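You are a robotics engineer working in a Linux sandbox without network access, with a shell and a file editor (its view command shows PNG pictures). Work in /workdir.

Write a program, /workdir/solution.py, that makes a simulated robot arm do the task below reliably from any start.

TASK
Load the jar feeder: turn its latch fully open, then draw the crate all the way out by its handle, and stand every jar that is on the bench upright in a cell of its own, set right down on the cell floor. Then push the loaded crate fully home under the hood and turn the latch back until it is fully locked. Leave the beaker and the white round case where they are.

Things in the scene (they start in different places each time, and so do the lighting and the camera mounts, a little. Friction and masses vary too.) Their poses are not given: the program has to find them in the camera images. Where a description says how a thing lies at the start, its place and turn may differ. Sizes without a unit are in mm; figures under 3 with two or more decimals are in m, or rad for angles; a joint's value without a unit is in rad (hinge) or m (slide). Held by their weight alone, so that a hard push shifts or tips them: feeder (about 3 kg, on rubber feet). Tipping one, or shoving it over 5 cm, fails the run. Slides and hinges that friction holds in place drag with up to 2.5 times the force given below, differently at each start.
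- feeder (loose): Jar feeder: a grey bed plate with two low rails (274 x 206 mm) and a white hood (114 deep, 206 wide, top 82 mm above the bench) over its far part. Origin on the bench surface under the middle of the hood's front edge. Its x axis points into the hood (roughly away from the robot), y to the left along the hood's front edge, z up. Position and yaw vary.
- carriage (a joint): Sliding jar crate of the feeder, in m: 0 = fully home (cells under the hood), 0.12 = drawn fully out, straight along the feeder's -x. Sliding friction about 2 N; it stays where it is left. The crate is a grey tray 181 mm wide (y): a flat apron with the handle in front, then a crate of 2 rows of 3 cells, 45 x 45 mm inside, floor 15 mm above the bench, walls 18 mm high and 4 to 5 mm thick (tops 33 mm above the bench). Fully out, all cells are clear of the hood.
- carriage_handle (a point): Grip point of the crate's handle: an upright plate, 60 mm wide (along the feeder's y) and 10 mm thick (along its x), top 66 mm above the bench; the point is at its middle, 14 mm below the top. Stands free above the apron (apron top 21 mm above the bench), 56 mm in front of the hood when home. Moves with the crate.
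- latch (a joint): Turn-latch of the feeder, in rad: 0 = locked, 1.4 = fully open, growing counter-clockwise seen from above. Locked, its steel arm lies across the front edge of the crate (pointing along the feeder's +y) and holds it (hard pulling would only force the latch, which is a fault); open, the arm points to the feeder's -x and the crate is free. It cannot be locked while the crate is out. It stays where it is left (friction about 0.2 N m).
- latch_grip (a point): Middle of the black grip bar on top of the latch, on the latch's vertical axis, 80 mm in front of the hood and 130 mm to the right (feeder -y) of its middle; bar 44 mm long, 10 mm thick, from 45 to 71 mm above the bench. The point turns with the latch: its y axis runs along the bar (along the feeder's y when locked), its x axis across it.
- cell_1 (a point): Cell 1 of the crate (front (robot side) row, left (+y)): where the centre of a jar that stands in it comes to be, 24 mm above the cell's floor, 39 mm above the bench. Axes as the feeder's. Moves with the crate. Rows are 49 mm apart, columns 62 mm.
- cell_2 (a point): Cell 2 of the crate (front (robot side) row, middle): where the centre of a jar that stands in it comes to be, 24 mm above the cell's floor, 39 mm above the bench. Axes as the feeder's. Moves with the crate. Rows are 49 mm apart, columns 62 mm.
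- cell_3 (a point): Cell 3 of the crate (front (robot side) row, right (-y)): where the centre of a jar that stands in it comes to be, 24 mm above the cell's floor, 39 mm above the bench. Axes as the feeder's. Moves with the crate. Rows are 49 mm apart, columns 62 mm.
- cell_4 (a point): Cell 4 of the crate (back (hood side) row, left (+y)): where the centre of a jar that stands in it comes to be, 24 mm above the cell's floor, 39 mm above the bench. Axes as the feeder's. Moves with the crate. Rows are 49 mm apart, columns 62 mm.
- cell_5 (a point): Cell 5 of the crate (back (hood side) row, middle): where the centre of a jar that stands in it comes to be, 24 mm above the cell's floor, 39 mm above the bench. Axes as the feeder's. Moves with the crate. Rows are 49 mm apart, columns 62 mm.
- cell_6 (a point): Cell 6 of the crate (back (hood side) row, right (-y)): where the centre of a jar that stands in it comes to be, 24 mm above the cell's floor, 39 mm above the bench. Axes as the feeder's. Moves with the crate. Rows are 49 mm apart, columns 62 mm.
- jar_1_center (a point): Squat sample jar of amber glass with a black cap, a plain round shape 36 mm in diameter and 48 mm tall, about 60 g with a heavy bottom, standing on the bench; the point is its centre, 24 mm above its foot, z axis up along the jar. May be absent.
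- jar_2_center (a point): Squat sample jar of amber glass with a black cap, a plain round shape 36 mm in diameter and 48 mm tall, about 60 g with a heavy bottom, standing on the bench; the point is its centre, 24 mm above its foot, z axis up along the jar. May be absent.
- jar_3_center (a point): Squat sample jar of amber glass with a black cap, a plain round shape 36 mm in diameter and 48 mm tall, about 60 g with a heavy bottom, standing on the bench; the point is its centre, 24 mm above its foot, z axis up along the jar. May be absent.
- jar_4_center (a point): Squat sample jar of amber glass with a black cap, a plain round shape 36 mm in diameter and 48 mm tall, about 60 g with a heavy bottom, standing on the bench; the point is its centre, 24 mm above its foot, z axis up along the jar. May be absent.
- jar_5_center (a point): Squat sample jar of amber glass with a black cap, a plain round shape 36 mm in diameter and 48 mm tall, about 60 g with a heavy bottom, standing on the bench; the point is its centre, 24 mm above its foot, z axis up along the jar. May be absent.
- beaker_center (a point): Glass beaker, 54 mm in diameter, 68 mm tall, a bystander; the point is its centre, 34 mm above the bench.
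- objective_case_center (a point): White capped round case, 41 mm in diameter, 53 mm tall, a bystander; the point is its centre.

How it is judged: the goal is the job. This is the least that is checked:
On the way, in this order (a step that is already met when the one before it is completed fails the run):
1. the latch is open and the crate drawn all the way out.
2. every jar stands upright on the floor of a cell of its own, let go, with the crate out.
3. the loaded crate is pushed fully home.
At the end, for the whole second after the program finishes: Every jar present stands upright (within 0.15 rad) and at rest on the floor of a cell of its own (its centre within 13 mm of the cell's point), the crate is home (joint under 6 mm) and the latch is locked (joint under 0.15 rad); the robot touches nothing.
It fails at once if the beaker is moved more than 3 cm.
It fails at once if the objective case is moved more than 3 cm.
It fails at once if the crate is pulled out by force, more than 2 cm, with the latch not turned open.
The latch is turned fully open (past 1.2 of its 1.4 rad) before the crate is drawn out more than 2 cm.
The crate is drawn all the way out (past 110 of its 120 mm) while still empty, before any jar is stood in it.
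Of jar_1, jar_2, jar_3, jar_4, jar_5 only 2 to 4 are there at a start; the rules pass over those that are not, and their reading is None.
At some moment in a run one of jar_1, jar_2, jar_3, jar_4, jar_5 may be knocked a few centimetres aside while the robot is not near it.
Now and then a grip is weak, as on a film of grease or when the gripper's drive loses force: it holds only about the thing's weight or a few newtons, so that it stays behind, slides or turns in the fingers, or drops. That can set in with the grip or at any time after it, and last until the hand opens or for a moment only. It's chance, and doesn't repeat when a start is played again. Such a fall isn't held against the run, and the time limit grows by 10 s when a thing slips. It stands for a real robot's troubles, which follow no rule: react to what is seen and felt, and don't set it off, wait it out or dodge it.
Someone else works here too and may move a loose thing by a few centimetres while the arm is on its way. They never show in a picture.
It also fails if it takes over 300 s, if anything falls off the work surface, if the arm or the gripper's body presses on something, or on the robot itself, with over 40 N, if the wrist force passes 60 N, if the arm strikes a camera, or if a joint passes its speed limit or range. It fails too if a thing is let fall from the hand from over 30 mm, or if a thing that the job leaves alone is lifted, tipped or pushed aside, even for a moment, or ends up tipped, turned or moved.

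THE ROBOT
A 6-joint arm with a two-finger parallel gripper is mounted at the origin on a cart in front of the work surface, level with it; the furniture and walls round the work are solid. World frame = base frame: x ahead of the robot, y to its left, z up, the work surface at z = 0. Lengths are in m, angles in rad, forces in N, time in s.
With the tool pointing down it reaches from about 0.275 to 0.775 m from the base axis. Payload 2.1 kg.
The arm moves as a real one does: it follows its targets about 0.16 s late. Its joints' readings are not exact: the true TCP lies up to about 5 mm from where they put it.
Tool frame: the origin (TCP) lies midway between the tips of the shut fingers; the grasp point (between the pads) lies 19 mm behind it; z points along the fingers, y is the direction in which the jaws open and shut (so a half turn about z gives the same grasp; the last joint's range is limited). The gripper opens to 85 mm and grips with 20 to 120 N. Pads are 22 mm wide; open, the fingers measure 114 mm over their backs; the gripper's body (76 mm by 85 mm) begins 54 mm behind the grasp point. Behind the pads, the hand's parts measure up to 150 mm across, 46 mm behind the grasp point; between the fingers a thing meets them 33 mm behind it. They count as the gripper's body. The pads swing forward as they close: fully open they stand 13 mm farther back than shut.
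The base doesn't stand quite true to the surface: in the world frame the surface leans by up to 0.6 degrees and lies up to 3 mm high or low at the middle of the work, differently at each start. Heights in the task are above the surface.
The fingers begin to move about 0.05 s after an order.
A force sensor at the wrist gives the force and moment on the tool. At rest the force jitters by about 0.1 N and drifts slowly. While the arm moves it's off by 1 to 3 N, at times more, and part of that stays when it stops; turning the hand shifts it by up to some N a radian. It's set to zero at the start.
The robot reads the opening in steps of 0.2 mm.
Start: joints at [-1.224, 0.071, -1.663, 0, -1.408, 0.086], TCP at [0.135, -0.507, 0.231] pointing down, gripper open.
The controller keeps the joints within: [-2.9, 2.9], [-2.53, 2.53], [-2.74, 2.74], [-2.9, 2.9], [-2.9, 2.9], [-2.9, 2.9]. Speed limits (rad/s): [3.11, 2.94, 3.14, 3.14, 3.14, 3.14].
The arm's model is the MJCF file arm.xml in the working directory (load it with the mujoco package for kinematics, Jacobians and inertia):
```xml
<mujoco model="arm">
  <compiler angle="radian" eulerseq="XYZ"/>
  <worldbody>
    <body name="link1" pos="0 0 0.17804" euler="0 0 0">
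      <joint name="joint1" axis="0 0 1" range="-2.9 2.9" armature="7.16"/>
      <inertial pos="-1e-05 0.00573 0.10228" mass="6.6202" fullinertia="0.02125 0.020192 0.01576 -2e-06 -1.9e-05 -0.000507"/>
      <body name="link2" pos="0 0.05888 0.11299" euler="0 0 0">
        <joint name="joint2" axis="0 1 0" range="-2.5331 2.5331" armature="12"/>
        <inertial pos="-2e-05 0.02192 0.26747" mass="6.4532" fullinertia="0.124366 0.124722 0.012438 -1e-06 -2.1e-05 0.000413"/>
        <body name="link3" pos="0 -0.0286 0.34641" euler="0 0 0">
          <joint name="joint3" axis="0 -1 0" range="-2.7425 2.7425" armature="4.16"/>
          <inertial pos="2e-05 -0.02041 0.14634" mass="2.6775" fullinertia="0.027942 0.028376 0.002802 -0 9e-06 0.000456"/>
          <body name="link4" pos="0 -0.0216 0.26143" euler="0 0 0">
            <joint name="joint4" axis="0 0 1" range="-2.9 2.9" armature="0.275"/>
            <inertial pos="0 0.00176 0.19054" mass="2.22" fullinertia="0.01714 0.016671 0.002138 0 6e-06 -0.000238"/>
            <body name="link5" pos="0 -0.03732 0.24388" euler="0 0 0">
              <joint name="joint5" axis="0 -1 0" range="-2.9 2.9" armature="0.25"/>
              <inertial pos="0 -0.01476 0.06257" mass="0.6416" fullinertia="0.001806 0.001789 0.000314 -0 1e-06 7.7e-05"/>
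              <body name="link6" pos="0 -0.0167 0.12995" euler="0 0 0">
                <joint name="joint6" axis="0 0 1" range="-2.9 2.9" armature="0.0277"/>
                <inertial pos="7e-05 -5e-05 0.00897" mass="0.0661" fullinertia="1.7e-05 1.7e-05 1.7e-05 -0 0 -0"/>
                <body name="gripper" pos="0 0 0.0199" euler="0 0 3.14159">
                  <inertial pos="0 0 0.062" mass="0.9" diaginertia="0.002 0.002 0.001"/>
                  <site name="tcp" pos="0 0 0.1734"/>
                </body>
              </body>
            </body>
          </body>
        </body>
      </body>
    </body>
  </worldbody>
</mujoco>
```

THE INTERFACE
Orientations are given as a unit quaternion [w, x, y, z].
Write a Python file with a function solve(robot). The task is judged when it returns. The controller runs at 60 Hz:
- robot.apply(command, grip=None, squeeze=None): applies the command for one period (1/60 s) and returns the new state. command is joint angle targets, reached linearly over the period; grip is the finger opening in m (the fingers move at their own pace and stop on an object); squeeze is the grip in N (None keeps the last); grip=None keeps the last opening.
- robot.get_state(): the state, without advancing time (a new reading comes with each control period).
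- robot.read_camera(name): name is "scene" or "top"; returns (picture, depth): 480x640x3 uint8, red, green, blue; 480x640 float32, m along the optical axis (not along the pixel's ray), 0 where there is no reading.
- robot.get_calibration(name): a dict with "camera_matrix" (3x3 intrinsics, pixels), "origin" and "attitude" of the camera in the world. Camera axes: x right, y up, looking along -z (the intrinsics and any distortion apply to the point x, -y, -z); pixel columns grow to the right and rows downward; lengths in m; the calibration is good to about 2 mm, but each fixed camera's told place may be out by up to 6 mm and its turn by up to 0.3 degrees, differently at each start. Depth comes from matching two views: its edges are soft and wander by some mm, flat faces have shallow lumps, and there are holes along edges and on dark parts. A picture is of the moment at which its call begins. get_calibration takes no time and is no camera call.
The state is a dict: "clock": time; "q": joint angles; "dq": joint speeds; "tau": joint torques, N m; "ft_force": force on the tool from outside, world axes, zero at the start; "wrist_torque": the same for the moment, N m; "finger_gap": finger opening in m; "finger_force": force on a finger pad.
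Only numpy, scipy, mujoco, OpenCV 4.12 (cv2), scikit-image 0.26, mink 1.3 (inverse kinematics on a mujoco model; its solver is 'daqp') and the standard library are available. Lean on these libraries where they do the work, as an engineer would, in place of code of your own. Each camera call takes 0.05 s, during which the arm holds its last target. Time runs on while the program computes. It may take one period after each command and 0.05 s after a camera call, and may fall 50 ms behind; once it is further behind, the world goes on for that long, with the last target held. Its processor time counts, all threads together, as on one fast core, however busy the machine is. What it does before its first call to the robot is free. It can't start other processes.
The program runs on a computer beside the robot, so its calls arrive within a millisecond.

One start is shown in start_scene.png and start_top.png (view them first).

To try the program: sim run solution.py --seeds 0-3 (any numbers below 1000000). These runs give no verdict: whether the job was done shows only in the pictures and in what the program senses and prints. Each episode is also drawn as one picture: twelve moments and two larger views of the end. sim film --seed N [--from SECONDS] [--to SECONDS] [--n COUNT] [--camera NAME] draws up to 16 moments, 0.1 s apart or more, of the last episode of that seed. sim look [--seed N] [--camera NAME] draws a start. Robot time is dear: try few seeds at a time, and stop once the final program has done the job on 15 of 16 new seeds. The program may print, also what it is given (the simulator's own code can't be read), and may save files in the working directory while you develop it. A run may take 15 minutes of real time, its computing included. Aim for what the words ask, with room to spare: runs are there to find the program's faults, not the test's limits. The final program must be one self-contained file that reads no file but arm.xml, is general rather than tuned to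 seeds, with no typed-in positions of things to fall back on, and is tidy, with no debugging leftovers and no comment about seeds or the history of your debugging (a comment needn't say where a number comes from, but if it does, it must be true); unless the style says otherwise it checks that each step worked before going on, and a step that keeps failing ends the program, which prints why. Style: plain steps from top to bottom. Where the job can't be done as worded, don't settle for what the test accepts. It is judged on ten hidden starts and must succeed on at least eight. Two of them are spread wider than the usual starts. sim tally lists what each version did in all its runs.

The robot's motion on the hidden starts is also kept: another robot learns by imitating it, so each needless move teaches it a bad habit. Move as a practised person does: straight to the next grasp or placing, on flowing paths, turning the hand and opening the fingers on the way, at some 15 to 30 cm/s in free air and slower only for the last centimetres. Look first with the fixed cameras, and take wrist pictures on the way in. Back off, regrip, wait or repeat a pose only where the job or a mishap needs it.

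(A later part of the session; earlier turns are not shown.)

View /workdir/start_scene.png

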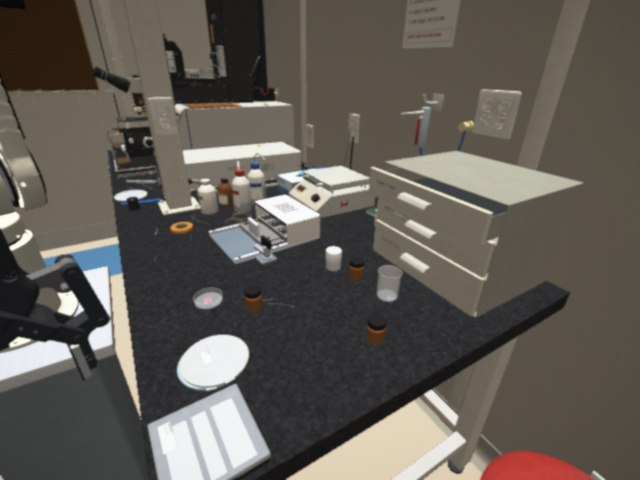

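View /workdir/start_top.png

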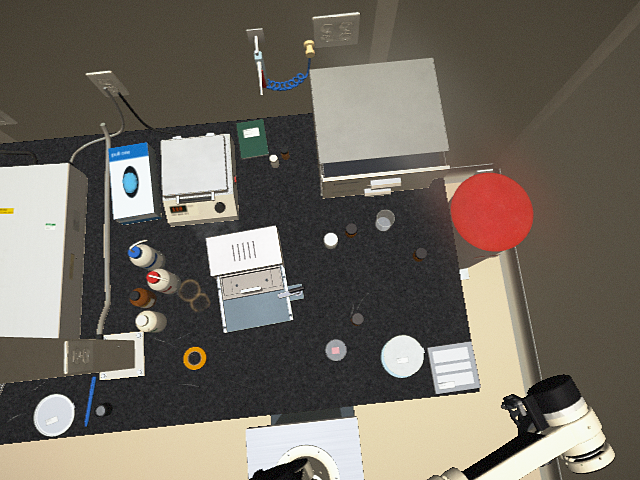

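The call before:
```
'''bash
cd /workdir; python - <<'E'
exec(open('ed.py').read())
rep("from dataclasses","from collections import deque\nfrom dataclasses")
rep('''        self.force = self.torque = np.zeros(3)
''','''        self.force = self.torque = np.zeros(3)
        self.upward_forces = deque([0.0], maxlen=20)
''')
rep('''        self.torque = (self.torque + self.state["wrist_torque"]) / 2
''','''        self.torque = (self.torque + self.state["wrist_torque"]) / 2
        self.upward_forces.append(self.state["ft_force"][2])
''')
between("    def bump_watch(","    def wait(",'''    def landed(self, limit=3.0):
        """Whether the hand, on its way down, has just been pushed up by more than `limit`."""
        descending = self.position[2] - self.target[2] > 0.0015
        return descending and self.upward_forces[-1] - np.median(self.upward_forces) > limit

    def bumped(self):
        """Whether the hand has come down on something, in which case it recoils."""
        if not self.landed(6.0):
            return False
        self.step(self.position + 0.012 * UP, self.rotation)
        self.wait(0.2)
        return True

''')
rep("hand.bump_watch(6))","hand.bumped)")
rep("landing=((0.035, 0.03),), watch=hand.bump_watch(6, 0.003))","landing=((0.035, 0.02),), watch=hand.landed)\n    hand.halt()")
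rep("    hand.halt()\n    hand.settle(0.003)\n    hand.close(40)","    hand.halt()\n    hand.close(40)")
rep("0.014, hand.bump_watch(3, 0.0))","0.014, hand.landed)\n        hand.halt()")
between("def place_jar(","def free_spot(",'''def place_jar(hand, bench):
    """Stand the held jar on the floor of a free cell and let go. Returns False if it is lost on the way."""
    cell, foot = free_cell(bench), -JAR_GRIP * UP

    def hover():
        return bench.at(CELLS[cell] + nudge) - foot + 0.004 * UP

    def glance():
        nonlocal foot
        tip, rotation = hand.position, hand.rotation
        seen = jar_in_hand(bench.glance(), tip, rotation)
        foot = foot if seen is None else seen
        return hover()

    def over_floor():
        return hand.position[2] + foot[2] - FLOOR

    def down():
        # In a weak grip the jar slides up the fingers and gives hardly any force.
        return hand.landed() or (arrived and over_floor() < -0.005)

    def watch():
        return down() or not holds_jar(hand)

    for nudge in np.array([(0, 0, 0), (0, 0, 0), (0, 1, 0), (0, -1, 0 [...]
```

```bash
cd /workdir; sed -n '621,$p' solution.py
```

```text
"""Load the jar feeder: open the latch, draw the crate out, stand every jar in a cell,
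push the crate home and lock the latch.

Positions are in the bench frame: the world frame, levelled so that the bench top is z = 0.
The cameras find things in that frame, and pinching the latch and the handle tells how far
the arm's own readings are out from it.
"""
from collections import deque
from dataclasses import dataclass
from itertools import chain, product

import cv2
import mink
import mujoco
import numpy as np
from scipy import ndimage
from scipy.optimize import least_squares
from scipy.spatial import KDTree
from scipy.spatial.distance import cdist
from scipy.spatial.transform import Rotation
from scipy.special import expit

DT = 1 / 60
UP = np.array([0.0, 0.0, 1.0])
TRIES = 4

# The feeder, in its own frame.
HOOD_DEPTH, HOOD_WIDTH, HOOD_TOP = 0.114, 0.206, 0.082
LATCH_GRIP = np.array([-0.080, -0.130, 0.054])      # where the fingertips go
HANDLE_GRIP = np.array([-0.056, 0.0, 0.046])        # likewise, with the crate home
LATCH_TOP, HANDLE_TOP, BAR = 0.071, 0.066, 0.010
LOCKED, OPEN = 0.0, 1.4
HOME, OUT = 0.0, 0.120
FLOOR, WALL_TOP = 0.015, 0.033
FRONT_ROW, BACK_ROW = 0.0275 - OUT, 0.0765 - OUT
# Middle of each cell's floor with the crate out, in the order of filling. The outer columns
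# come first, which leaves the fingers the most room.
CELLS = {3: (FRONT_ROW, -0.062, FLOOR), 6: (BACK_ROW, -0.062, FLOOR),
         1: (FRONT_ROW, 0.062, FLOOR), 4: (BACK_ROW, 0.062, FLOOR),
         2: (FRONT_ROW, 0.0, FLOOR), 5: (BACK_ROW, 0.0, FLOOR)}
# Edges that each camera sees, in mm: two ends and a direction towards the brighter side.
HOOD_EDGES = [((0, -95, 82), (0, 95, 82), (1, 0, 0)),
              ((114, -95, 82), (114, 95, 82), (-1, 0, 0)),
              ((8, 103, 82), (106, 103, 82), (0, -1, 0))]
EDGES = {"top": HOOD_EDGES + [((-150, 103, 8), (-20, 103, 8), (0, -1, 0)),
                              ((-150, -103, 8), (-110, -103, 8), (0, 1, 0))],
         "scene": HOOD_EDGES + [((114, -103, 10), (114, -103, 75), (-1, 0, 0)),
                                ((0, -103, 25), (0, -103, 75), (1, 0, 0)),
                                ((-40, -103, 4), (106, -103, 4), (0, 0, 1)),
                                ((-155, -103, 4), (-115, -103, 4), (0, 0, 1)),
                                ((-150, 103, 17.7), (-80, 103, 17.7), (0, -1, 0))]}
GLOW = {"top": 0.0, "scene": 0.2}                   # pixels by which bright faces look too big

# Jars.
JAR_RADIUS, JAR_HEIGHT, AMBER_HEIGHT = 0.018, 0.048, 0.0365
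JAR_GRIP = 0.027                                    # fingertips above the foot
DARK = 130                                          # grey level below which a cap shows, even in glare

# Motion.
SPEED, ACCELERATION, TURN_RATE = 0.28, 0.9, 1.9
STIFFNESS = 25000.0                                 # N/m, of the hand on a pinched bar


class Stop(Exception):
    """The job cannot go on; the message says why."""


def unit(vector):
    return vector / np.linalg.norm(vector)


def flat(vector):
    return vector * [1, 1, 0]


def smoothstep(share):
    share = np.clip(share, 0, 1)
    return share * share * (3 - 2 * share)


def yawed(angle):
    return Rotation.from_rotvec(angle * UP)


def to_bench(feeder, points):
    """Feeder-frame points in the bench frame; `feeder` is its x, y and yaw."""
    return np.asarray(points) @ yawed(feeder[2]).as_matrix().T + flat(feeder)


def to_feeder(feeder, points):
    return (points - flat(feeder)) @ yawed(feeder[2]).as_matrix()


def box(xs, ys, zs):
    return np.array(list(product(xs, ys, zs)))


# ---------------------------------------------------------------------------- cameras

class Camera:
    """A fixed camera, its pose corrected so that the bench it sees is z = 0."""

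    def __init__(self, robot, name):
        self.robot, self.name = robot, name
        calibration = robot.get_calibration(name)
        self.matrix = np.array(calibration["camera_matrix"])
        self.origin = np.array(calibration["origin"])
        attitude = Rotation.from_quat(calibration["attitude"], scalar_first=True)
        self.axes = attitude.as_matrix() * [1, -1, -1]
        rows, columns = np.mgrid[:480, :640]
        self.rays = np.dstack([columns, rows, np.ones_like(rows)]) @ np.linalg.inv(self.matrix).T
        self.first = self.look()
        self.level()

    def look(self):
        return View(self, *self.robot.read_camera(self.name))

    def level(self):
        """Fit the bench plane within the arm's reach, and note the colour of the light on it."""
        sparse = np.s_[::4, ::4]
        points = self.first.points(sparse)
        near = in_reach(points) & (abs(points[..., 2]) < 0.02)
        points, colours = points[near], self.first.picture[sparse][near]
        terms = np.c_[points[:, :2], np.ones(len(points))]
        on = np.ones(len(points), bool)
        for band in (0.010, 0.006, 0.005, 0.004):
            self.plane = np.linalg.lstsq(terms[on], points[on, 2], rcond=None)[0]
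            on = abs(terms @ self.plane - points[:, 2]) < band
        light = np.median(colours[on], axis=0)
        self.white_balance = (light.mean() / light).astype(np.float32)
        self.move(plane_tilt(self.plane).inv(), -self.plane[2] * UP)
        left, top, width, height = cv2.boundingRect(self.project(points[on]).astype(np.float32))
        self.work_area = np.s_[max(top - 25, 0):top + height + 10, max(left - 10, 0):left + width + 10]

    def move(self, rotation, shift):
        self.axes = rotation.as_matrix() @ self.axes
        self.origin = rotation.apply(self.origin) + shift

    def align(self, seen, agreed):
        """Shift the camera so that the feeder it saw at `seen` lies at `agreed`."""
        turn = yawed(agreed[2] - seen[2])
        self.move(turn, flat(agreed) - turn.apply(flat(seen)))

    def distance(self, points):
        """Distance along the optical axis."""
        return (points - self.origin) @ self.axes[:, 2]

    def project(self, points):
        local = (points - self.origin) @ self.axes @ self.matrix.T
        return local[..., :2] / local[..., 2:]


class View:
    """One picture with its depth."""

    def __init__(self, camera, picture, depth):
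        self.camera, self.picture, self.depth = camera, picture, depth
        self.grey = cv2.cvtColor(picture, cv2.COLOR_RGB2GRAY).astype(np.float32)

    def points(self, where=np.s_[:, :]):
        """Bench-frame points of the chosen pixels; those without depth fall on the camera."""
        local = self.camera.rays[where] * self.depth[where][..., None]
        return local @ self.camera.axes.T + self.camera.origin

    def work_points(self, mask):
        """Points of the work area's pixels that are picked by the mask and lie within reach."""
        area = self.camera.work_area
        rows, columns = np.nonzero(mask)
        points = self.points((rows + area[0].start, columns + area[1].start))
        return points[in_reach(points)]

    def amber(self, where):
        """How amber the pixels are under this light, and which of them clearly are."""
        red, green, blue = np.moveaxis(self.picture[where] * self.camera.white_balance, -1, 0)
        strength = np.minimum(red - green, 3 * (green - blue))
        return strength, strength > 0.12 * self.grey[where] + 5

    def beyond(self, point):
        """How far past the point the camera sees; negative if something hides it."""
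        depth = self.depth[self.window(point, 0.005)]
        depth = depth[depth > 0]
        return np.median(depth) - self.camera.distance(point) if depth.size else -np.inf

    def window(self, centre, radius):
        """The pixels that show everything within `radius` of a point."""
        column, row = self.camera.project(centre)
        half = radius * self.camera.matrix[0, 0] / self.camera.distance(centre)
        top, bottom = np.clip([row - half, row + half + 1], 0, 480).astype(int)
        left, right = np.clip([column - half, column + half + 1], 0, 640).astype(int)
        return np.s_[top:bottom, left:right]


def plane_tilt(plane):
    return Rotation.from_rotvec([plane[1], -plane[0], 0])


def in_reach(points, limit=0.82):
    """Which points lie in front of the robot and within the arm's reach."""
    return (points[..., 0] > 0.22) & (np.hypot(points[..., 0], points[..., 1]) < limit)


# ---------------------------------------------------------------------------- finding the feeder

def find_hood(views):
    """Rough pose of the feeder, from the bright level rectangle at the height of its hood."""
    cell = 0.004
    plan = np.zeros((250, 500), np.uint8)
    for view in views:
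        points = view.points()
        on = (abs(points[..., 2] - HOOD_TOP) < 0.009) & in_reach(points, 0.9) & (view.grey > 120)
        rows, columns = ((points[on, :2] + [0, 1]) / cell).astype(int).T
        plan[rows, columns] = 1
    plan = ndimage.binary_opening(ndimage.binary_closing(plan, np.ones((2, 2))), np.ones((5, 5)))
    labels, count = ndimage.label(plan)
    poses = []
    for label in range(1, count + 1):
        patch = (np.argwhere(labels == label) + 0.5) * cell - [0, 1]
        (x, y), (depth, width), angle = cv2.minAreaRect(patch.astype(np.float32))
        if depth > width:
            depth, width, angle = width, depth, angle + 90
        yaw = np.radians((angle + 90) % 180 - 90)
        pose = [x - HOOD_DEPTH / 2 * np.cos(yaw), y - HOOD_DEPTH / 2 * np.sin(yaw), yaw]
        poses.append((abs(depth - HOOD_DEPTH) + abs(width - HOOD_WIDTH), pose))
    if not poses or min(poses)[0] > 0.06:
        return None
    return np.array(min(poses)[1])


def match_edges(view, feeder, span):
    """Find the feeder's edges within `span` pixels of where the pose puts them.

    Returns a function that gives, for any pose, the misfit in pixels at each point found,
    and the number of points that are in plain view.
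    """
    camera = view.camera
    samples = [(point, end - start, bright) for start, end, bright in np.array(EDGES[camera.name]) / 1000
               for point in np.linspace(start, end, int(np.linalg.norm(end - start) / 0.005))]
    points, along, bright = np.array(samples).transpose(1, 0, 2)
    pixels = camera.project(to_bench(feeder, points))
    normals = (camera.project(to_bench(feeder, points + 0.01 * along)) - pixels)[:, ::-1] * [1, -1]
    side = ((camera.project(to_bench(feeder, points + bright)) - pixels) * normals).sum(1)
    normals *= (np.sign(side) / np.linalg.norm(normals, axis=1))[:, None]

    steps = np.arange(-span - 1, span + 1.01, 0.25)
    across = pixels[:, None] + steps[:, None] * normals[:, None]
    profiles = ndimage.map_coordinates(view.grey, [across[..., 1], across[..., 0]], order=1)
    rise, steps = profiles[:, 8:] - profiles[:, :-8], steps[4:-4]
    peak = rise.max(1, keepdims=True)
    weights = np.maximum(rise - peak / 2, 0) * (abs(steps - steps[rise.argmax(1), None]) < 1.6)
    offsets = (weights * steps).sum(1) / (weights.sum(1) + 1e-9) + GLOW[camera.name]

    # A point is hidden if something stands well in front of it.
    columns, rows = np.clip(pixels.round().astype(int), 0, [639, 479]).T
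    depth = view.depth[rows, columns]
    hidden = (depth > 0) & (depth < camera.distance(to_bench(feeder, points)) - 0.06)
    found = (peak[:, 0] > 15) & ~hidden
    points, normals = points[found], normals[found]
    targets = pixels[found] + offsets[found, None] * normals
    return lambda pose: ((camera.project(to_bench(pose, points)) - targets) * normals).sum(1), (~hidden).sum()


def fit_feeder(views, feeder, spans=(7, 4, 2.5, 2)):
    """Refine the feeder's pose on its edges. Returns it and the share of the edges that agree."""
    for span in spans:
        misfits, in_view = zip(*(match_edges(view, feeder, span) for view in views))
        if sum(len(misfit(feeder)) for misfit in misfits) < 30:
            return feeder, 0.0
        fit = least_squares(lambda pose: np.concatenate([misfit(pose) for misfit in misfits]),
                            feeder, loss="cauchy", f_scale=span / 6, max_nfev=12)
        feeder = fit.x
    return feeder, (abs(fit.fun) < 0.7).sum() / sum(in_view)


# ---------------------------------------------------------------------------- finding jars

@dataclass
class Jar:
    foot: np.ndarray
    axis: np.ndarray

    @property
    def centre(self):
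        return self.foot + self.axis * JAR_HEIGHT / 2

    def rims(self, *heights):
        """Points round the jar at these heights above its foot."""
        x, y, z = self.axis
        tipped = np.eye(3)[:2] - np.outer([x, y], [x, y, 1 + z]) / (1 + z + 1e-12)
        ring = JAR_RADIUS * CIRCLE[::2] @ tipped
        return np.vstack([self.foot + height * self.axis + ring for height in heights])


CIRCLE = np.array([(np.cos(angle), np.sin(angle)) for angle in np.arange(64) * np.pi / 32])


class Patch:
    """The part of a view round a jar, to compare with the amber that a jar would show there."""

    def __init__(self, view, centre, covers=()):
        self.camera = view.camera
        window = view.window(centre, 0.045)
        rows, columns = np.mgrid[window]
        self.extents = (CIRCLE @ [columns.ravel(), rows.ravel()]).astype(np.float32)
        amber, is_amber = view.amber(window)
        # Leave out what stands in front of the jar, and the amber of its neighbours.
        depth = view.depth[window]
        use = (depth == 0) | (depth > self.camera.distance(centre) - 0.045)
        inner = ndimage.binary_erosion(is_amber, border_value=1) & (depth > 0)
        own = np.linalg.norm(view.points(window) - centre, axis=2) < 0.038
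        if inner.any():
            use &= own[tuple(ndimage.distance_transform_edt(~inner, return_indices=True)[1])]
        use, amber, is_amber = use.ravel(), amber.ravel(), is_amber.ravel()
        for cover in covers:
            use &= self.outside(cover) > 1
        self.area = (is_amber & use).sum()
        full = np.percentile(amber[is_amber & use], 50) if self.area else np.inf
        self.extents, self.amber = np.compress(use, self.extents, axis=1), np.clip(amber[use] / full, 0, 1)

    def outside(self, points):
        """Distance of each pixel from the outline of the points' convex hull, negative inside."""
        return (self.extents - (CIRCLE @ self.camera.project(points).T).max(1, keepdims=True)).max(0)

    def misfit(self, jar):
        shown = expit(-self.outside(jar.rims(0, AMBER_HEIGHT)) / 0.5)
        if (self.camera.origin - jar.centre) @ jar.axis > 0:
            shown *= expit(self.outside(jar.rims(AMBER_HEIGHT, JAR_HEIGHT)) / 0.5)
        return shown - self.amber


def fit_jar(patch, jar, freedoms):
    """Slide a jar along the given directions until it matches the amber. None if it does not."""
    if patch.area < 12:
        return None
    fit = least_squares(lambda shift: patch.misfit(Jar(jar.foot + shift @ freedoms / 1000, jar.axis)),
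                        np.zeros(len(freedoms)), x_scale=3.0, ftol=1e-3, max_nfev=12)
    if fit.fun @ fit.fun > 0.3 * patch.area:
        return None
    return Jar(jar.foot + fit.x @ freedoms / 1000, jar.axis)


def amber_points(view):
    """Points on low amber things, away from their blurred outlines."""
    is_amber = view.amber(view.camera.work_area)[1]
    points = view.work_points(cv2.erode(is_amber.astype(np.uint8), np.ones((3, 3), np.uint8)))
    return points[(points[:, 2] > -0.01) & (points[:, 2] < 0.12)]


def clumps(points):
    """Split points into clumps the size of a jar, the densest first."""
    while len(points) >= 12:
        seeds = points[::len(points) // 100 + 1]
        seed = seeds[(cdist(seeds, points) < 0.02).sum(1).argmax()]
        distance = np.linalg.norm(points - seed, axis=1)
        if (distance < 0.028).sum() < 12:
            break
        yield points[distance < 0.028]
        points = points[distance > 0.036]


def top_height(view, foot):
    """Height of what the view shows on top of a jar standing at `foot`; None if that is hidden."""
    points = view.points(view.window(foot + JAR_HEIGHT * UP, 0.02)).reshape(-1, 3)
    heights = points[(np.linalg.norm(flat(points - foot), axis=1) < 0.011) & (points[:, 2] < 0.088), 2]
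    return np.median(heights) if len(heights) >= 6 else None


def jars_by_amber(view, amber):
    """The jars standing on the bench, found by their amber sides."""
    for clump in clumps(amber):
        if not 0.021 < np.percentile(clump[:, 2], 90) < 0.040:
            continue
        face = flat(np.median(clump, axis=0))
        guess = Jar(face + 0.017 * unit(flat(face - view.camera.origin)), UP)
        jar = fit_jar(Patch(view, guess.centre), guess, np.eye(3)[:2])
        if jar and np.linalg.norm(jar.foot - guess.foot) < 0.010:
            top = top_height(view, jar.foot)
            if top is not None and abs(top - JAR_HEIGHT) < 0.006:
                yield jar


def jars_by_lid(view):
    """The jars standing on the bench, found less exactly as dark discs that stand free at their height."""
    camera, area = view.camera, view.camera.work_area
    heights = camera.rays[area] @ camera.axes[2] * view.depth[area] + camera.origin[2]
    for lid in clumps(view.work_points((abs(heights - JAR_HEIGHT) < 0.007) & (view.grey[area] < DARK))):
        spread = np.sqrt(abs(np.linalg.eigvalsh(np.cov(lid[:, :2].T))))
        if spread[0] < 0.0045 or spread[1] > 0.0115:
            continue
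        foot = flat(np.percentile(lid, [5, 95], axis=0).mean(0))
        window = view.window(foot + JAR_HEIGHT * UP, 0.04)
        near, grey = view.points(window), view.grey[window]
        radius = np.linalg.norm(flat(near - foot), axis=2)
        middle, ring = radius < 0.011, (radius > 0.027) & (radius < 0.04)
        if (middle.sum() >= 12 and (near[ring, 2] > 0.025).sum() < 0.3 * middle.sum()
                and abs(np.median(near[middle, 2]) - JAR_HEIGHT) < 0.006 and np.median(grey[middle]) < DARK):
            yield Jar(foot, UP)


def cap_misfit(view, jar):
    """Share of the visible cap on which the view fails to show something dark at the right distance."""
    camera = view.camera
    points = jar.rims(AMBER_HEIGHT + 0.004, JAR_HEIGHT - 0.003)
    outward = np.cross(np.cross(jar.axis, points - jar.foot), jar.axis) / JAR_RADIUS
    facing = outward @ unit(camera.origin - jar.centre) > 0.4
    points = np.vstack([points[facing], jar.foot + JAR_HEIGHT * jar.axis]) if facing.any() else points
    columns, rows = np.clip(camera.project(points).round().astype(int), 0, [639, 479]).T
    depth = view.depth[rows, columns]
    beyond = (depth > 0) & (depth > camera.distance(points) + 0.014)
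    return np.mean(beyond | (view.grey[rows, columns] > DARK) | view.amber((rows, columns))[1])


def locate_fallen(views, clump):
    """Pose of the jar that a clump of amber belongs to, however it lies."""
    start = np.median(clump, axis=0) - 0.008 * UP
    patches = [patch for view in views if (patch := Patch(view, start)).area >= 12]

    def posed(pose):
        heading, lean = pose[3:] / 30
        axis = yawed(heading).apply([np.sin(lean), 0, np.cos(lean)])
        return Jar(start + pose[:3] / 1000 - axis * AMBER_HEIGHT / 2, axis)

    def misfit(pose):
        jar = posed(pose)
        along = (clump - jar.foot) @ jar.axis
        aside = np.linalg.norm(np.cross(clump - jar.foot, jar.axis), axis=1)
        off_surface = np.maximum(aside - JAR_RADIUS, abs(along - JAR_HEIGHT / 2) - JAR_HEIGHT / 2)
        below_bench = min(jar.rims(0, JAR_HEIGHT)[:, 2].min(), 0)
        return np.concatenate([patch.misfit(jar) for patch in patches] + [40 * off_surface, [1000 * below_bench]])

    options = []
    for heading, lean in product(np.arange(6) * np.pi / 3, (0.6, np.pi / 2)):
        fit = least_squares(misfit, [0, 0, 0, 30 * heading, 30 * lean], x_scale=3.0, ftol=3e-3, max_nfev=20)
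        jar = posed(fit.x)
        options.append((fit.fun @ fit.fun / len(clump) + 0.3 * sum(cap_misfit(view, jar) for view in views), jar))
    return min(options, key=lambda option: option[0])[1]


# ---------------------------------------------------------------------------- the hand

def pointing_down(yaw, place):
    """Tool orientation with the fingers down and the jaws opening along `yaw`.

    Of the two that do, it is the one that leaves the last joint in its range over `place`.
    """
    yaw = yaw - np.pi / 2
    twist = yaw - np.arctan2(place[1], place[0])
    if abs(twist) > 2.6:
        yaw -= np.sign(twist) * np.pi
    return yawed(yaw) * Rotation.from_rotvec([np.pi, 0, 0])


def line(start, end):
    return np.linspace(start, end, int(np.linalg.norm(end - start) / 0.001) + 2)


def arch(start, end, clear):
    """A path straight up, over at more than the height `clear`, and straight down."""
    top = clear + min(0.02, 0.001 + 0.2 * np.linalg.norm(flat(end - start)))
    corners = [flat(start) + max(top, start[2]) * UP, flat(end) + top * UP]
    across = corners[1] - corners[0]
    bend = across * min(0.5, 0.07 / (np.linalg.norm(across) + 1e-9))
    rise = flat(start) + max(2 * clear - top, start[2]) * UP
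    fall = flat(end) + max(2 * clear - top, end[2]) * UP
    t = np.linspace(0, 1, 80)[:, None]
    bezier = np.hstack([(1 - t) ** 2, 2 * t * (1 - t), t ** 2])
    return np.vstack([line(start, rise), bezier @ [rise, corners[0], corners[0] + bend],
                      line(corners[0] + bend, corners[1] - bend),
                      bezier @ [corners[1] - bend, corners[1], fall], line(fall, end)])


def resample(path):
    """The path at even steps, and the distance along it at each."""
    distance = np.r_[0, np.cumsum(np.linalg.norm(np.diff(path, axis=0), axis=1))]
    even = np.linspace(0, max(distance[-1], 1e-5), int(distance[-1] / 0.0005) + 4)
    return np.column_stack([np.interp(even, distance, column) for column in path.T]), even


def timetable(distance, limits, acceleration):
    """When each point of a path is reached, from rest to rest, within the speed limits."""
    squares = np.r_[0, limits[1:-1] ** 2, 0]
    gain = 2 * acceleration * distance
    squares = np.minimum(np.minimum.accumulate(squares - gain) + gain,
                         np.minimum.accumulate((squares + gain)[::-1])[::-1] - gain)
    speeds = np.sqrt(np.maximum(squares, 0))
    return np.r_[0, np.cumsum(2 * np.diff(distance) / (speeds[1:] + speeds[:-1]))]


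class Hand:
    """The gripper, steered in the bench frame. `target` and `turn` are its commanded pose."""

    def __init__(self, robot, model, plane):
        self.robot = robot
        self.tilt, self.shift = plane_tilt(plane), plane[2] * UP
        self.commanded, self.measured = mink.Configuration(model), mink.Configuration(model)
        self.task = mink.FrameTask("tcp", "site", position_cost=1.0, orientation_cost=0.3)
        self.limits = [mink.ConfigurationLimit(model),
                       mink.VelocityLimit(model, {f"joint{n}": 2.5 for n in range(1, 7)})]
        self.sense(robot.get_state())
        self.commanded.update(self.state["q"])
        self.target, self.turn = self.start = self.position, self.rotation
        self.force = self.torque = np.zeros(3)
        self.upward_forces = deque([0.0], maxlen=20)

    def sense(self, state):
        self.state, self.gap = state, state["finger_gap"]
        self.measured.update(state["q"])
        pose = self.measured.get_transform_frame_to_world("tcp", "site")
        self.position = self.tilt.apply(pose.translation() - self.shift, inverse=True)
        self.rotation = self.tilt.inv() * Rotation.from_matrix(pose.rotation().as_matrix())

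    def step(self, target=None, turn=None, grip=None, squeeze=None):
        """One control period."""
        self.target = self.target if target is None else target
        self.turn = self.turn if turn is None else turn
        self.task.set_target(mink.SE3.from_rotation_and_translation(
            mink.SO3.from_matrix((self.tilt * self.turn).as_matrix()), self.tilt.apply(self.target) + self.shift))
        for _ in range(2):
            speeds = mink.solve_ik(self.commanded, [self.task], DT, "daqp", 1e-5, limits=self.limits)
            self.commanded.integrate_inplace(speeds, DT)
        if np.abs(self.task.compute_error(self.commanded) * [1, 1, 1, 0.05, 0.05, 0.05]).max() > 0.01:
            raise Stop("the arm cannot follow its path")
        self.sense(self.robot.apply(self.commanded.q.copy(), grip, squeeze))
        self.force = (self.force + self.state["ft_force"]) / 2
        self.torque = (self.torque + self.state["wrist_torque"]) / 2
        self.upward_forces.append(self.state["ft_force"][2])

    @property
    def jaws(self):
        """The direction in which the jaws open."""
        return self.turn.apply([0, 1, 0])

    def recalibrate(self, seen, felt, direction):
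        """Correct the arm's readings along a direction: the point `seen` was felt at `felt`."""
        error = (felt - seen) @ direction * direction
        self.shift = self.shift + self.tilt.apply(error)
        self.target, self.position = self.target - error, self.position - error

    def settle(self, within):
        """Let the arm catch up with its target."""
        for _ in range(30):
            if np.linalg.norm(self.position - self.target) < within:
                return
            self.step()

    def halt(self):
        """Stop where the hand is, rather than where it was heading."""
        self.step(self.position, self.rotation)

    def landed(self, limit=3.0):
        """Whether the hand, on its way down, has just been pushed up by more than `limit`."""
        descending = self.position[2] - self.target[2] > 0.0015
        return descending and self.upward_forces[-1] - np.median(self.upward_forces) > limit

    def bumped(self):
        """Whether the hand has come down on something, in which case it recoils."""
        if not self.landed(6.0):
            return False
        self.step(self.position + 0.012 * UP, self.rotation)
        self.wait(0.2)
        return True

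    def wait(self, seconds):
        for _ in range(round(seconds / DT)):
            self.step()

    def close(self, squeeze):
        """Shut the fingers until they have stopped."""
        gaps = []
        while len(gaps) < 9 or (gaps[-5] - gaps[-1] > 0.0003 and len(gaps) < 90):
            self.step(grip=0.0, squeeze=squeeze)
            gaps.append(self.gap)

    def open(self, opening):
        """Open the fingers, and return as soon as they have let go."""
        free = min(opening - 0.002, self.gap + 0.008)
        for _ in range(60):
            self.step(grip=opening)
            if self.gap > free:
                return

    def travel(self, goal, turn, clear, opening=None, landing=(), glance=None, glance_at=np.inf, watch=None):
        """Arch over to `goal`, turning the hand and setting the fingers while above `clear`.

        `landing` lists speed limits by distance to go. glance() is called once, as the hand comes down
        past `clear` and `glance_at`, and returns the goal as now seen; a small change is taken up on
        the way. Returns False if the goal has moved further or is gone, or as soon as watch() is true.
        """
        path, distance = resample(arch(self.target, goal, clear))
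        first, last = np.flatnonzero(path[:, 2] >= clear)[[0, -1]]
        start, swing = self.turn, (self.turn.inv() * turn).as_rotvec()
        turned = smoothstep((distance - distance[first]) / (distance[last] - distance[first] + 1e-6))
        bending = np.linalg.norm(np.gradient(np.gradient(path, distance, axis=0), distance, axis=0), axis=1)
        limits = np.minimum(SPEED, np.sqrt(ACCELERATION / (ndimage.uniform_filter1d(bending, 21) + 1e-6)))
        limits = np.minimum(limits, TURN_RATE / (np.linalg.norm(swing) * np.gradient(turned, distance) + 1e-6))
        for to_go, speed in landing:
            limits = np.where(distance[-1] - distance < to_go, np.minimum(limits, speed), limits)
        times = timetable(distance, limits, ACCELERATION)

        glance_time = times[np.flatnonzero(path[:, 2] >= min(clear, glance_at))[-1]]
        change, time = np.zeros(3), 0.0
        while time < times[-1]:
            time += DT
            if glance and time >= glance_time:
                seen, glance = glance(), None
                if seen is None or np.linalg.norm(flat(seen - goal)) > 0.008:
                    return False
                change = seen - goal
            point = np.array([np.interp(time, times, column) for column in path.T])
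            blend = smoothstep((time - glance_time) / np.clip(times[-1] - glance_time, DT, 0.25))
            self.step(point + blend * change, start * Rotation.from_rotvec(np.interp(time, times, turned) * swing),
                      grip=opening if time >= times[first] else None)
            if watch and watch():
                return False
        return True

    def glide(self, goal, speed, watch=None, turn=None):
        """Go straight to `goal`, turning on the way if asked. Returns False as soon as watch() is true."""
        path, distance = resample(line(self.target, goal))
        times = timetable(distance, np.full(len(path), speed), ACCELERATION)
        start = self.turn
```

```text
        swing = np.zeros(3) if turn is None else (start.inv() * turn).as_rotvec()
        times *= max(1, 1.5 * np.linalg.norm(swing) / times[-1])
        for time in np.arange(DT, times[-1] + DT, DT):
            self.step(np.array([np.interp(time, times, column) for column in path.T]),
                      start * Rotation.from_rotvec(smoothstep(time / times[-1]) * swing))
            if watch and watch():
                return False
        return True


def distance_from_line(points, start, end):
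    """Horizontal distance of the points from the stretch between two places."""
    way = flat(end - start)
    share = np.clip(flat(points - start) @ way / (way @ way + 1e-9), 0, 1)
    return np.linalg.norm(flat(points - start) - share[:, None] * way, axis=1)


def hand_clearance(points, tip, yaw, opening):
    """Least sideways distance from the points to a downward hand with its fingertips at `tip`."""
    local = to_feeder(np.array([tip[0], tip[1], yaw]), points)
    least = np.inf
    # Height above the tips at which each part begins, and its half sizes along and across the jaws.
    for begins, *half in ((-0.004, opening / 2 + 0.015, 0.012), (0.026, opening / 2 + 0.030, 0.020),
                          (0.040, 0.075, 0.020), (0.062, 0.075, 0.040)):
        beyond = abs(local[local[:, 2] > tip[2] + begins, :2]) - half
        gaps = np.linalg.norm(np.maximum(beyond, 0), axis=1) + np.minimum(beyond.max(1, initial=-1), 0)
        least = min(least, gaps.min(initial=np.inf))
    return least


# ---------------------------------------------------------------------------- what is known of the bench

class Bench:
    """Where the feeder, the jars and everything else stand, as last seen."""

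    def __init__(self, robot):
        self.top, self.scene = self.cameras = Camera(robot, "top"), Camera(robot, "scene")
        views = [camera.first for camera in self.cameras]
        rough = find_hood(views)
        if rough is None:
            raise Stop("the feeder's hood is not to be seen")
        poses, agreement = zip(*(fit_feeder([view], rough) for view in views))
        if min(agreement) < 0.5:
            raise Stop("the feeder's edges are not to be seen")
        self.feeder = np.mean(poses, axis=0)
        for camera, pose in zip(self.cameras, poses):
            camera.align(pose, self.feeder)
        # The cameras tell the bench's lean well, but its height hardly better than the robot's mounting does.
        self.plane = (self.top.plane + self.scene.plane) / 2
        self.plane[2] -= 0.6 * self.plane @ [self.feeder[0], self.feeder[1], 1]
        self.latch, self.crate = LOCKED, HOME
        self.filled, self.used = set(), set()

        self.jars = []
        self.survey(views[::-1])
        self.count = len(self.jars)
        if not self.jars:
            raise Stop("no jar is to be seen")
        self.other_amber = self.off_jars(np.vstack([amber_points(view) for view in views]), 0.07)

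        # The rest is clutter, save the parked hand. Thin, glassy things look lower than they are.
        points = self.top.first.points(np.s_[::2, ::2]).reshape(-1, 3)
        parked = (points[:, 0] < 0.28) & (points[:, 2] > 0.12)
        points = points[in_reach(points, 0.95) & (points[:, 2] > 0.022) & (points[:, 2] < 0.4) & ~parked]
        self.clutter = self.off_jars(points[~self.on_feeder(points, 0.012)], 0.03)
        self.clutter[:, 2] += np.minimum(0.5 * self.clutter[:, 2], 0.022)

    def off_jars(self, points, margin):
        """The points that are not within `margin` of a jar, on the bench or in a cell."""
        feet = [jar.foot for jar in self.jars] + [self.at(CELLS[cell]) for cell in self.filled]
        return points[KDTree(np.reshape(feet, (-1, 3))[:, :2]).query(points[:, :2])[0] > margin]

    def on_feeder(self, points, margin=0.0):
        x, y, _ = to_feeder(self.feeder, points).T
        front = min(-0.160, HANDLE_GRIP[0] - 0.010 - self.crate)
        bed = (x > front - margin) & (x < HOOD_DEPTH + margin) & (abs(y) < HOOD_WIDTH / 2 + margin)
        return bed | (np.hypot(x - LATCH_GRIP[0], y - LATCH_GRIP[1]) < 0.025 + margin)

    def at(self, points):
        return to_bench(self.feeder, points)

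    def handle(self, crate):
        return self.at(HANDLE_GRIP - [crate, 0, 0])

    def obstacles(self, but=None):
        """Points on top of everything that the hand must keep clear of."""
        latch = np.vstack([box([0], np.linspace(-0.022, 0.022, 5), [LATCH_TOP]),
                           box([0], np.linspace(0.03, 0.06, 4), [WALL_TOP])])
        parts = [box(np.linspace(0, HOOD_DEPTH, 8), np.linspace(-0.5, 0.5, 14) * HOOD_WIDTH, [HOOD_TOP]),
                 box([HANDLE_GRIP[0] - self.crate], np.linspace(-0.03, 0.03, 5), [HANDLE_TOP]),
                 yawed(self.latch).apply(latch) + flat(LATCH_GRIP),
                 box(np.linspace(0, 0.1, 6) - self.crate, np.linspace(-0.09, 0.09, 10), [WALL_TOP])]
        parts += [Jar(np.array(CELLS[cell]), UP).rims(JAR_HEIGHT) + [OUT - self.crate, 0, 0] for cell in self.filled]
        jars = [jar.rims(0, JAR_HEIGHT) for jar in self.jars if jar is not but]
        return np.vstack([self.at(np.vstack(parts)), self.clutter, *jars])

    def clear_height(self, start, end, hanging=0.0):
        """Fingertip height that clears everything between two places, with a load `hanging` below."""
        points = self.obstacles()
        aside = distance_from_line(points, start, end)
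        return 0.012 + max(points[aside < 0.03, 2].max(initial=JAR_HEIGHT) + hanging,
                           points[aside < 0.055, 2].max(initial=0),
                           points[aside < 0.085, 2].max(initial=0) - 0.03)

    def look(self):
        """Bring everything up to date with both cameras; returns their views."""
        for _ in range(TRIES):
            views = [self.scene.look(), self.top.look()]
            if self.track_feeder(views):
                self.survey(views[:1])
                return views
        raise Stop("the feeder is no longer to be seen")

    def glance(self):
        """Take one picture; if it shows the feeder to have been moved, look properly."""
        view = self.scene.look()
        pose, agreement = fit_feeder([view], self.feeder, (2.5,))
        if agreement < 0.7 or np.abs((pose - self.feeder) * [1, 1, 0.1]).max() > 0.003:
            self.look()
        return view

    def track_feeder(self, views):
        """Measure the feeder's pose afresh, searching outwards from where it was. Returns whether it is found."""
        best = fit_feeder(views, self.feeder, (3, 2))
        for shift in sorted(box(*[np.arange(-2, 3) * 0.025] * 2, [0]), key=np.linalg.norm):
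            if best[1] > 0.75:
                break
            best = max(best, fit_feeder(views, self.feeder + shift), key=lambda fit: fit[1])
        if best[1] < 0.6:
            return False
        self.feeder = fit_feeder(views, best[0], (3, 2))[0]
        return True

    def survey(self, views):
        """Find the jars that stand on the bench, and check those in the cells. The scene view comes first."""
        scene = views[0]
        hidden = [jar for jar in self.jars if scene.beyond(jar.foot + JAR_HEIGHT * UP) < -0.05]
        self.jars = []
        for jar in chain(jars_by_amber(scene, amber_points(scene)), *map(jars_by_lid, views), hidden):
            if not self.on_feeder(jar.foot) and len(self.off_jars(jar.foot[None], 0.025)):
                self.jars.append(jar)
        for cell in list(self.filled) if self.crate == OUT else []:
            floor = self.at(CELLS[cell])
            beyond = scene.beyond(floor + JAR_HEIGHT * UP)
            too_high = beyond > -0.04 and (top_height(scene, floor) or 0) > FLOOR + JAR_HEIGHT + 0.010
            if beyond > 0.04 or too_high:
                self.filled.remove(cell)

    def stray_amber(self, views):
        """The largest clump of amber that is neither a known jar nor was there at the start, or None."""
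        amber = self.off_jars(np.vstack([amber_points(view) for view in views]), 0.024)
        return next(clumps(amber[KDTree(self.other_amber).query(amber)[0] > 0.015]), None)

    def fill(self, cell):
        self.filled.add(cell)
        self.used.add(cell)

    def jar_is_lost(self):
        return len(self.jars) + len(self.filled) < self.count

    def is_loaded(self):
        return not self.jars and not self.jar_is_lost()


# ---------------------------------------------------------------------------- latch and crate

def reach_bar(hand, bench, place, yaw, opening):
    """Bring the open fingers down astride a bar. place() and `yaw` go with the feeder."""
    def glance():
        bench.survey([bench.glance()])
        return place()

    for _ in range(TRIES):
        goal = place()
        clear = max(bench.clear_height(hand.target, goal), HOOD_TOP + 0.010)
        landing = (LATCH_TOP + 0.010 - goal[2], 0.045),
        if hand.travel(goal, pointing_down(bench.feeder[2] + yaw, goal), clear, opening, landing,
                       glance, HOOD_TOP + 0.010, hand.bumped):
            # It may have been moved even since the picture on the way down.
            bench.glance()
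            if np.linalg.norm(place() - hand.target) < 0.003:
                return
        print("The feeder is not where it was: aiming again.")
    raise Stop("the fingers cannot get round the bar")


def reach_handle(hand, bench):
    reach_bar(hand, bench, lambda: bench.handle(bench.crate), 0.0, 0.028)


def pinch(hand, squeeze):
    """Close on a fixed bar, giving way to whichever finger meets it first. Returns the force at rest."""
    hand.settle(0.003)
    jaws, opening, forces = hand.jaws, hand.gap, [hand.force]
    while opening > BAR - 0.002:
        opening -= 0.04 * DT
        hand.step(grip=opening, squeeze=20)
        rest = np.median(forces, axis=0)
        forces.append(hand.force)
        push = (hand.state["ft_force"] - rest) @ jaws
        if abs(push) > 2.0 and len(forces) > 6:
            slack = np.sign(push) * max(hand.gap - BAR - 0.0005, 0) / 2 + push / STIFFNESS
            hand.step(grip=hand.gap)
            hand.glide(hand.target + ((hand.position - hand.target) @ jaws + slack) * jaws, 0.05)
            hand.settle(0.0012)
            break
    hand.close(squeeze)
    if not 0.005 < hand.gap < 0.015:
        raise Stop(f"the fingers closed to {hand.gap * 1000:.0f} mm, not on the bar")
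    return rest


def bar_middle(hand, rest):
    """Where the hand would be if the pinched bar did not push on it."""
    return hand.position + flat(hand.force - rest) / STIFFNESS


def twist(hand, rest, angle):
    """Turn the pinched latch by `angle` and on to its stop. Returns the angle turned.

    The hand may hold the bar off its axis. The forces tell by how much, and it swings round accordingly.
    """
    sign, start, first_turn = np.sign(angle), bar_middle(hand, rest), hand.turn
    along = hand.turn.apply([1, 0, 0])
    angles = np.linspace(0, abs(angle) + 0.05, 300)
    times = timetable(angles, np.where(angles < abs(angle) - 0.03, 1.3, 0.15), 3.5)
    evidence, weight, drags = 0.0, 0.03, []
    for time in np.arange(DT, times[-1] + 0.2, DT):
        turn = yawed(sign * np.interp(time, times, angles))
        hand.step(start + evidence / weight * (turn.apply(along) - along), turn * first_turn)
        done = (hand.rotation * first_turn.inv()).as_rotvec()[2]
        swing = yawed(done).apply(along) - along
        evidence += (bar_middle(hand, rest) - start) @ swing
        weight += swing @ swing
        drag = -sign * hand.torque[2]
        if hand.gap > BAR + 0.004:
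            break
        if abs(done) < abs(angle) - 0.06:
            drags.append(drag)
        elif drag > np.median(drags[-40:] or [0.5]) + 0.15:
            break
    hand.halt()
    return done


def turn_latch(hand, bench, goal):
    """Turn the latch to its stop at `goal`."""
    reach_bar(hand, bench, lambda: bench.at(LATCH_GRIP), bench.latch, 0.040 if goal == OPEN else 0.028)
    rest = pinch(hand, 50)
    hand.recalibrate(bench.at(LATCH_GRIP), bar_middle(hand, rest), hand.jaws)
    for _ in range(TRIES):
        bench.latch += twist(hand, rest, goal - bench.latch)
        # While the pads lie flat on the bar, it has turned as far as the hand.
        if hand.gap < BAR + 0.001 and abs(bench.latch - goal) < 0.07:
            break
        print("The latch slipped or stuck: gripping it again.")
        hand.open(0.028)
        hand.close(70)
    else:
        raise Stop("the latch will not turn all the way")
    felt, bench.latch = bar_middle(hand, rest), goal
    hand.step(grip=0.028)
    bench.look()
    hand.recalibrate(bench.at(LATCH_GRIP), felt, hand.jaws)
    hand.open(0.028)


def stroke(hand, rest, way, length):
    """Slide the pinched handle `length` along `way` and on to its stop, yielding sideways.

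    Returns whether the stop was felt.
    """
    start, aside, drags = hand.target, np.zeros(3), []
    distance = np.linspace(0, length + 0.005, 400)
    times = timetable(distance, np.where(distance < length - 0.002, 0.16, 0.009), 0.45)
    for time in np.arange(DT, times[-1] + 0.2, DT):
        force = hand.force - rest
        drag = -force @ way
        aside += 0.0005 * DT * (force + drag * way)
        hand.step(start + aside + np.interp(time, times, distance) * way)
        near_end = (hand.position - start) @ way > length - 0.006
        if not near_end:
            drags.append(drag)
        stopped = near_end and drag > np.median(drags[-40:] or [5]) + 3
        if stopped or drag > 12 or hand.gap > BAR + 0.005:
            hand.halt()
            return stopped
    return False


def slide_crate(hand, bench, goal):
    """With the fingers astride the handle, slide the crate to its stop at `goal`."""
    rest = pinch(hand, 35)
    way, bench.crate = unit(bench.handle(goal) - bench.handle(bench.crate)), goal
    for _ in range(TRIES):
        stopped = stroke(hand, rest, way, max((bench.handle(goal) - hand.position) @ way, 0))
        felt, held = bar_middle(hand, rest), hand.gap < BAR + 0.001
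        hand.step(grip=0.028)
        bench.look()
        if stopped and held and abs((felt - bench.handle(goal)) @ way) < 0.005:
            break
        print("The crate slipped or stuck: gripping it again.")
        hand.open(0.028)
        hand.close(60)
    else:
        raise Stop("the crate will not slide all the way")
    hand.recalibrate(bench.handle(goal), felt, way)
    hand.open(0.028)


# ---------------------------------------------------------------------------- jars

def plan_grasp(bench, jar):
    """Jaw direction and opening for a standing jar: as for setting it down, if there is room."""
    points = bench.obstacles(but=jar)
    points = points[np.linalg.norm(flat(points - jar.foot), axis=1) < 0.12]
    options = []
    for opening, offset in product((0.062, 0.050), np.radians(np.arange(-90, 90, 10))):
        yaw = bench.feeder[2] + np.pi / 2 + offset
        room = hand_clearance(points, jar.foot + JAR_GRIP * UP, yaw, opening)
        options.append((min(room, 0.014) - 0.002 * abs(offset) + 0.3 * opening, yaw, opening))
    return max(options)[1:]


def pick_jar(hand, bench):
    """Grip the standing jar nearest the scene camera, which may hide others. Returns whether it holds one."""
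    def nearest(place):
        return min(bench.jars, key=lambda jar: np.linalg.norm(jar.foot - place), default=None)

    def glance():
        nonlocal jar
        bench.survey([bench.scene.look()])
        jar = nearest(jar.foot)
        return jar and jar.foot + JAR_GRIP * UP

    jar = nearest(bench.scene.origin)
    for _ in range(TRIES):
        goal = jar.foot + JAR_GRIP * UP
        yaw, opening = plan_grasp(bench, jar)
        if hand.travel(goal, pointing_down(yaw, goal), bench.clear_height(hand.target, goal), opening,
                       ((0.022, 0.08),), glance, JAR_HEIGHT + 0.014, hand.bumped):
            hand.settle(0.005)
            hand.close(25)
            bench.jars = [other for other in bench.jars if other is not jar]
            return holds_jar(hand)
        if jar is None:
            break
        print("The jar is not where it was: aiming again.")
    return False


def holds_jar(hand):
    return abs(hand.gap - 2 * JAR_RADIUS) < 0.006


def jar_in_hand(view, tip, rotation):
    """Where the held jar's foot is, from the fingertips' pose at the time of the picture."""
    fingers = [tip + rotation.apply(box([-0.012, 0.012], [side * 0.017, side * 0.034], [-0.04, 0.002]))
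               for side in (-1, 1)]
    for hanging in JAR_GRIP + np.array([0, 0.009, 0.018]):
        guess = Jar(tip - hanging * UP, UP)
        jar = fit_jar(Patch(view, guess.centre, fingers), guess, np.array([rotation.apply([1, 0, 0]), UP]))
        if jar:
            return jar.foot - tip
    return None


def free_cell(bench):
    """The next empty cell that the hand has room over."""
    for cell, floor in CELLS.items():
        tip = bench.at(floor) + JAR_GRIP * UP
        if cell not in bench.used and hand_clearance(bench.clutter, tip, bench.feeder[2] + np.pi / 2, 0.05) > 0.008:
            return cell
    raise Stop("no free cell can be reached")


def place_jar(hand, bench):
    """Stand the held jar on the floor of a free cell and let go. Returns False if it is lost on the way."""
    cell, foot = free_cell(bench), -JAR_GRIP * UP

    def hover():
        return bench.at(CELLS[cell] + nudge) - foot + 0.004 * UP

    def glance():
        nonlocal foot
        tip, rotation = hand.position, hand.rotation
        seen = jar_in_hand(bench.glance(), tip, rotation)
        foot = foot if seen is None else seen
        return hover()

    def over_floor():
        return hand.position[2] + foot[2] - FLOOR

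    def down():
        # In a weak grip the jar slides up the fingers and gives hardly any force.
        return hand.landed() or (arrived and over_floor() < -0.005)

    def watch():
        return down() or not holds_jar(hand)

    for nudge in np.array([(0, 0, 0), (0, 0, 0), (0, 1, 0), (0, -1, 0), (1, 0, 0), (-1, 0, 0)]) * 0.004:
        goal, arrived = hover(), False
        clear = max(bench.clear_height(hand.target, goal, -foot[2]), LATCH_TOP - foot[2])
        arrived = hand.travel(goal, pointing_down(bench.feeder[2] + np.pi / 2, goal), clear, None,
                              ((0.020, 0.06), (0.002, 0.02)), glance, LATCH_TOP - foot[2], watch)
        if arrived:
            hand.glide(hand.target - 0.020 * UP, 0.014, watch)
        if not holds_jar(hand):
            return False
        if down():
            hand.halt()
            if over_floor() < (WALL_TOP - FLOOR) / 2:
                hand.step(grip=0.050)
                bench.survey([bench.scene.look()])
                bench.fill(cell)
                hand.open(0.050)
                return True
        print("The jar is not over the cell: aiming again.")
    raise Stop(f"the jar will not go into cell {cell}")


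def free_spot(bench, top_view):
    """A bare place on the bench with room beside it for the leaning hand, and the way the fingers then point."""
    points, obstacles = top_view.points(), bench.obstacles()
    bumps = ndimage.maximum_filter(abs(ndimage.median_filter(points[..., 2], 5)), 21)
    spots = flat(points[::6, ::6][bumps[::6, ::6] < 0.007])
    spots = spots[in_reach(spots, 0.62) & ~in_reach(spots, 0.42) & (abs(spots[:, 1]) < 0.5 * spots[:, 0])]
    options = []
    for spot in spots:
        left = np.cross(UP, unit(spot))
        room = distance_from_line(obstacles, spot, spot - 0.18 * left).min()
        options.append((min(room, 0.11), -np.linalg.norm(spot - flat(bench.feeder)), spot, left))
    if not options:
        raise Stop("there is no room to stand the fallen jar up")
    return max(options, key=lambda option: option[:2])[2:]


def stand_up(hand, bench, jar, top_view):
    """Take a fallen jar from above and set it on the bench, near enough upright for its heavy bottom to right it."""
    spot, left = free_spot(bench, top_view)
    heading = np.arctan2(jar.axis[1], jar.axis[0])
    swing = (np.arctan2(left[1], left[0]) - heading + np.pi) % (2 * np.pi) - np.pi
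    # This half turn of the grasp leaves the last joint room for the swing.
    yaw = np.arctan2(spot[1], spot[0]) + np.pi / 2 + np.copysign(np.pi / 2, swing) - swing
    grasp = jar.centre + 0.003 * flat(jar.axis) - 0.010 * UP
    if bench.on_feeder(grasp) and to_feeder(bench.feeder, grasp)[0] > -OUT - 0.02:
        grasp[2] = max(grasp[2], WALL_TOP + 0.004)
    obstacles = bench.obstacles()
    opening = max((0.064, 0.056, 0.048), key=lambda size: min(hand_clearance(obstacles, grasp, yaw, size), 0.004))
    turn = pointing_down(yaw, spot)
    clear = max(bench.clear_height(hand.target, grasp), jar.centre[2] + 0.045)
    hand.travel(grasp, turn, clear, opening, landing=((0.035, 0.02),), watch=hand.landed)
    hand.halt()
    hand.close(40)
    if not holds_jar(hand):
        return

    upright = yawed(swing) * turn
    roll = np.clip(np.arccos(jar.axis[2]) - np.radians(20), 0, np.radians(68))
    leaning = Rotation.from_rotvec(roll * unit(spot)) * upright
    hanging = -(leaning * turn.inv()).apply(jar.rims(0, JAR_HEIGHT) - hand.position)[:, 2].min()
    above = spot + max(bench.clear_height(hand.target, spot, 0.03), 0.1) * UP

    def lost():
        return not holds_jar(hand)

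    if (hand.travel(above, upright, above[2] - 0.001, watch=lost)
            and hand.glide(spot + (hanging + 0.015) * UP, 0.1, lost, leaning)):
        hand.settle(0.002)
        hand.glide(hand.target - 0.03 * UP, 0.014, hand.landed)
        hand.halt()
    hand.open(0.07)
    hand.wait(0.4)
    hand.glide(hand.target + 0.06 * UP, 0.15)
    hand.glide(flat(hand.target) + 0.13 * UP, 0.15, turn=upright)


def find_lost_jar(hand, bench):
    """With the arm out of the cameras' way, find the jar that is not accounted for, and stand it up if need be."""
    start, turn = hand.start
    hand.travel(start, turn, bench.clear_height(hand.target, start))
    hand.settle(0.003)
    views = bench.look()
    bench.survey(views)
    if not bench.jar_is_lost():
        return
    clump = bench.stray_amber(views)
    if clump is None:
        raise Stop("a jar is nowhere to be seen")
    jar = locate_fallen(views, clump)
    for cell, floor in CELLS.items():
        if jar.axis[2] > 0.9 and np.linalg.norm(jar.centre - bench.at(floor) - JAR_HEIGHT / 2 * UP) < 0.009:
            bench.fill(cell)
            return
    print("A jar has fallen over: standing it up.")
    stand_up(hand, bench, jar, views[1])


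def look_again(hand, bench):
    """After a mishap, clear the fingers, let things come to rest and see how they stand."""
    hand.open(0.062)
    hand.glide(flat(hand.target) + max(hand.target[2], 0.09) * UP, SPEED)
    hand.wait(0.4)
    bench.survey([bench.glance()])


def load_jars(hand, bench):
    """Stand every jar in a cell of its own."""
    for _ in range(len(CELLS) + 2 * TRIES):
        if bench.is_loaded():
            return
        if bench.jar_is_lost():
            find_lost_jar(hand, bench)
            look_again(hand, bench)
        elif not (pick_jar(hand, bench) and place_jar(hand, bench)):
            print("The jar is not in the hand: looking for it.")
            look_again(hand, bench)
    raise Stop("the jars keep getting away")


# ---------------------------------------------------------------------------- the job

def solve(robot):
    cv2.setNumThreads(1)
    model = mujoco.MjModel.from_xml_path("arm.xml")
    try:
        bench = Bench(robot)
        hand = Hand(robot, model, bench.plane)

        turn_latch(hand, bench, OPEN)

        reach_handle(hand, bench)
        slide_crate(hand, bench, OUT)

        # The picture on the way to the handle shows whether every jar stands in its cell.
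        for _ in range(TRIES):
            load_jars(hand, bench)
            reach_handle(hand, bench)
            if bench.is_loaded():
                break
        else:
            raise Stop("the jars do not stay in their cells")
        slide_crate(hand, bench, HOME)

        turn_latch(hand, bench, LOCKED)

        hand.glide(hand.target + 0.06 * UP, SPEED)
        hand.settle(0.003)
        print(f"Done: jars in cells {sorted(bench.filled)}, crate home, latch locked.")
    except Stop as reason:
        print(f"Stopped: {reason}.")
```

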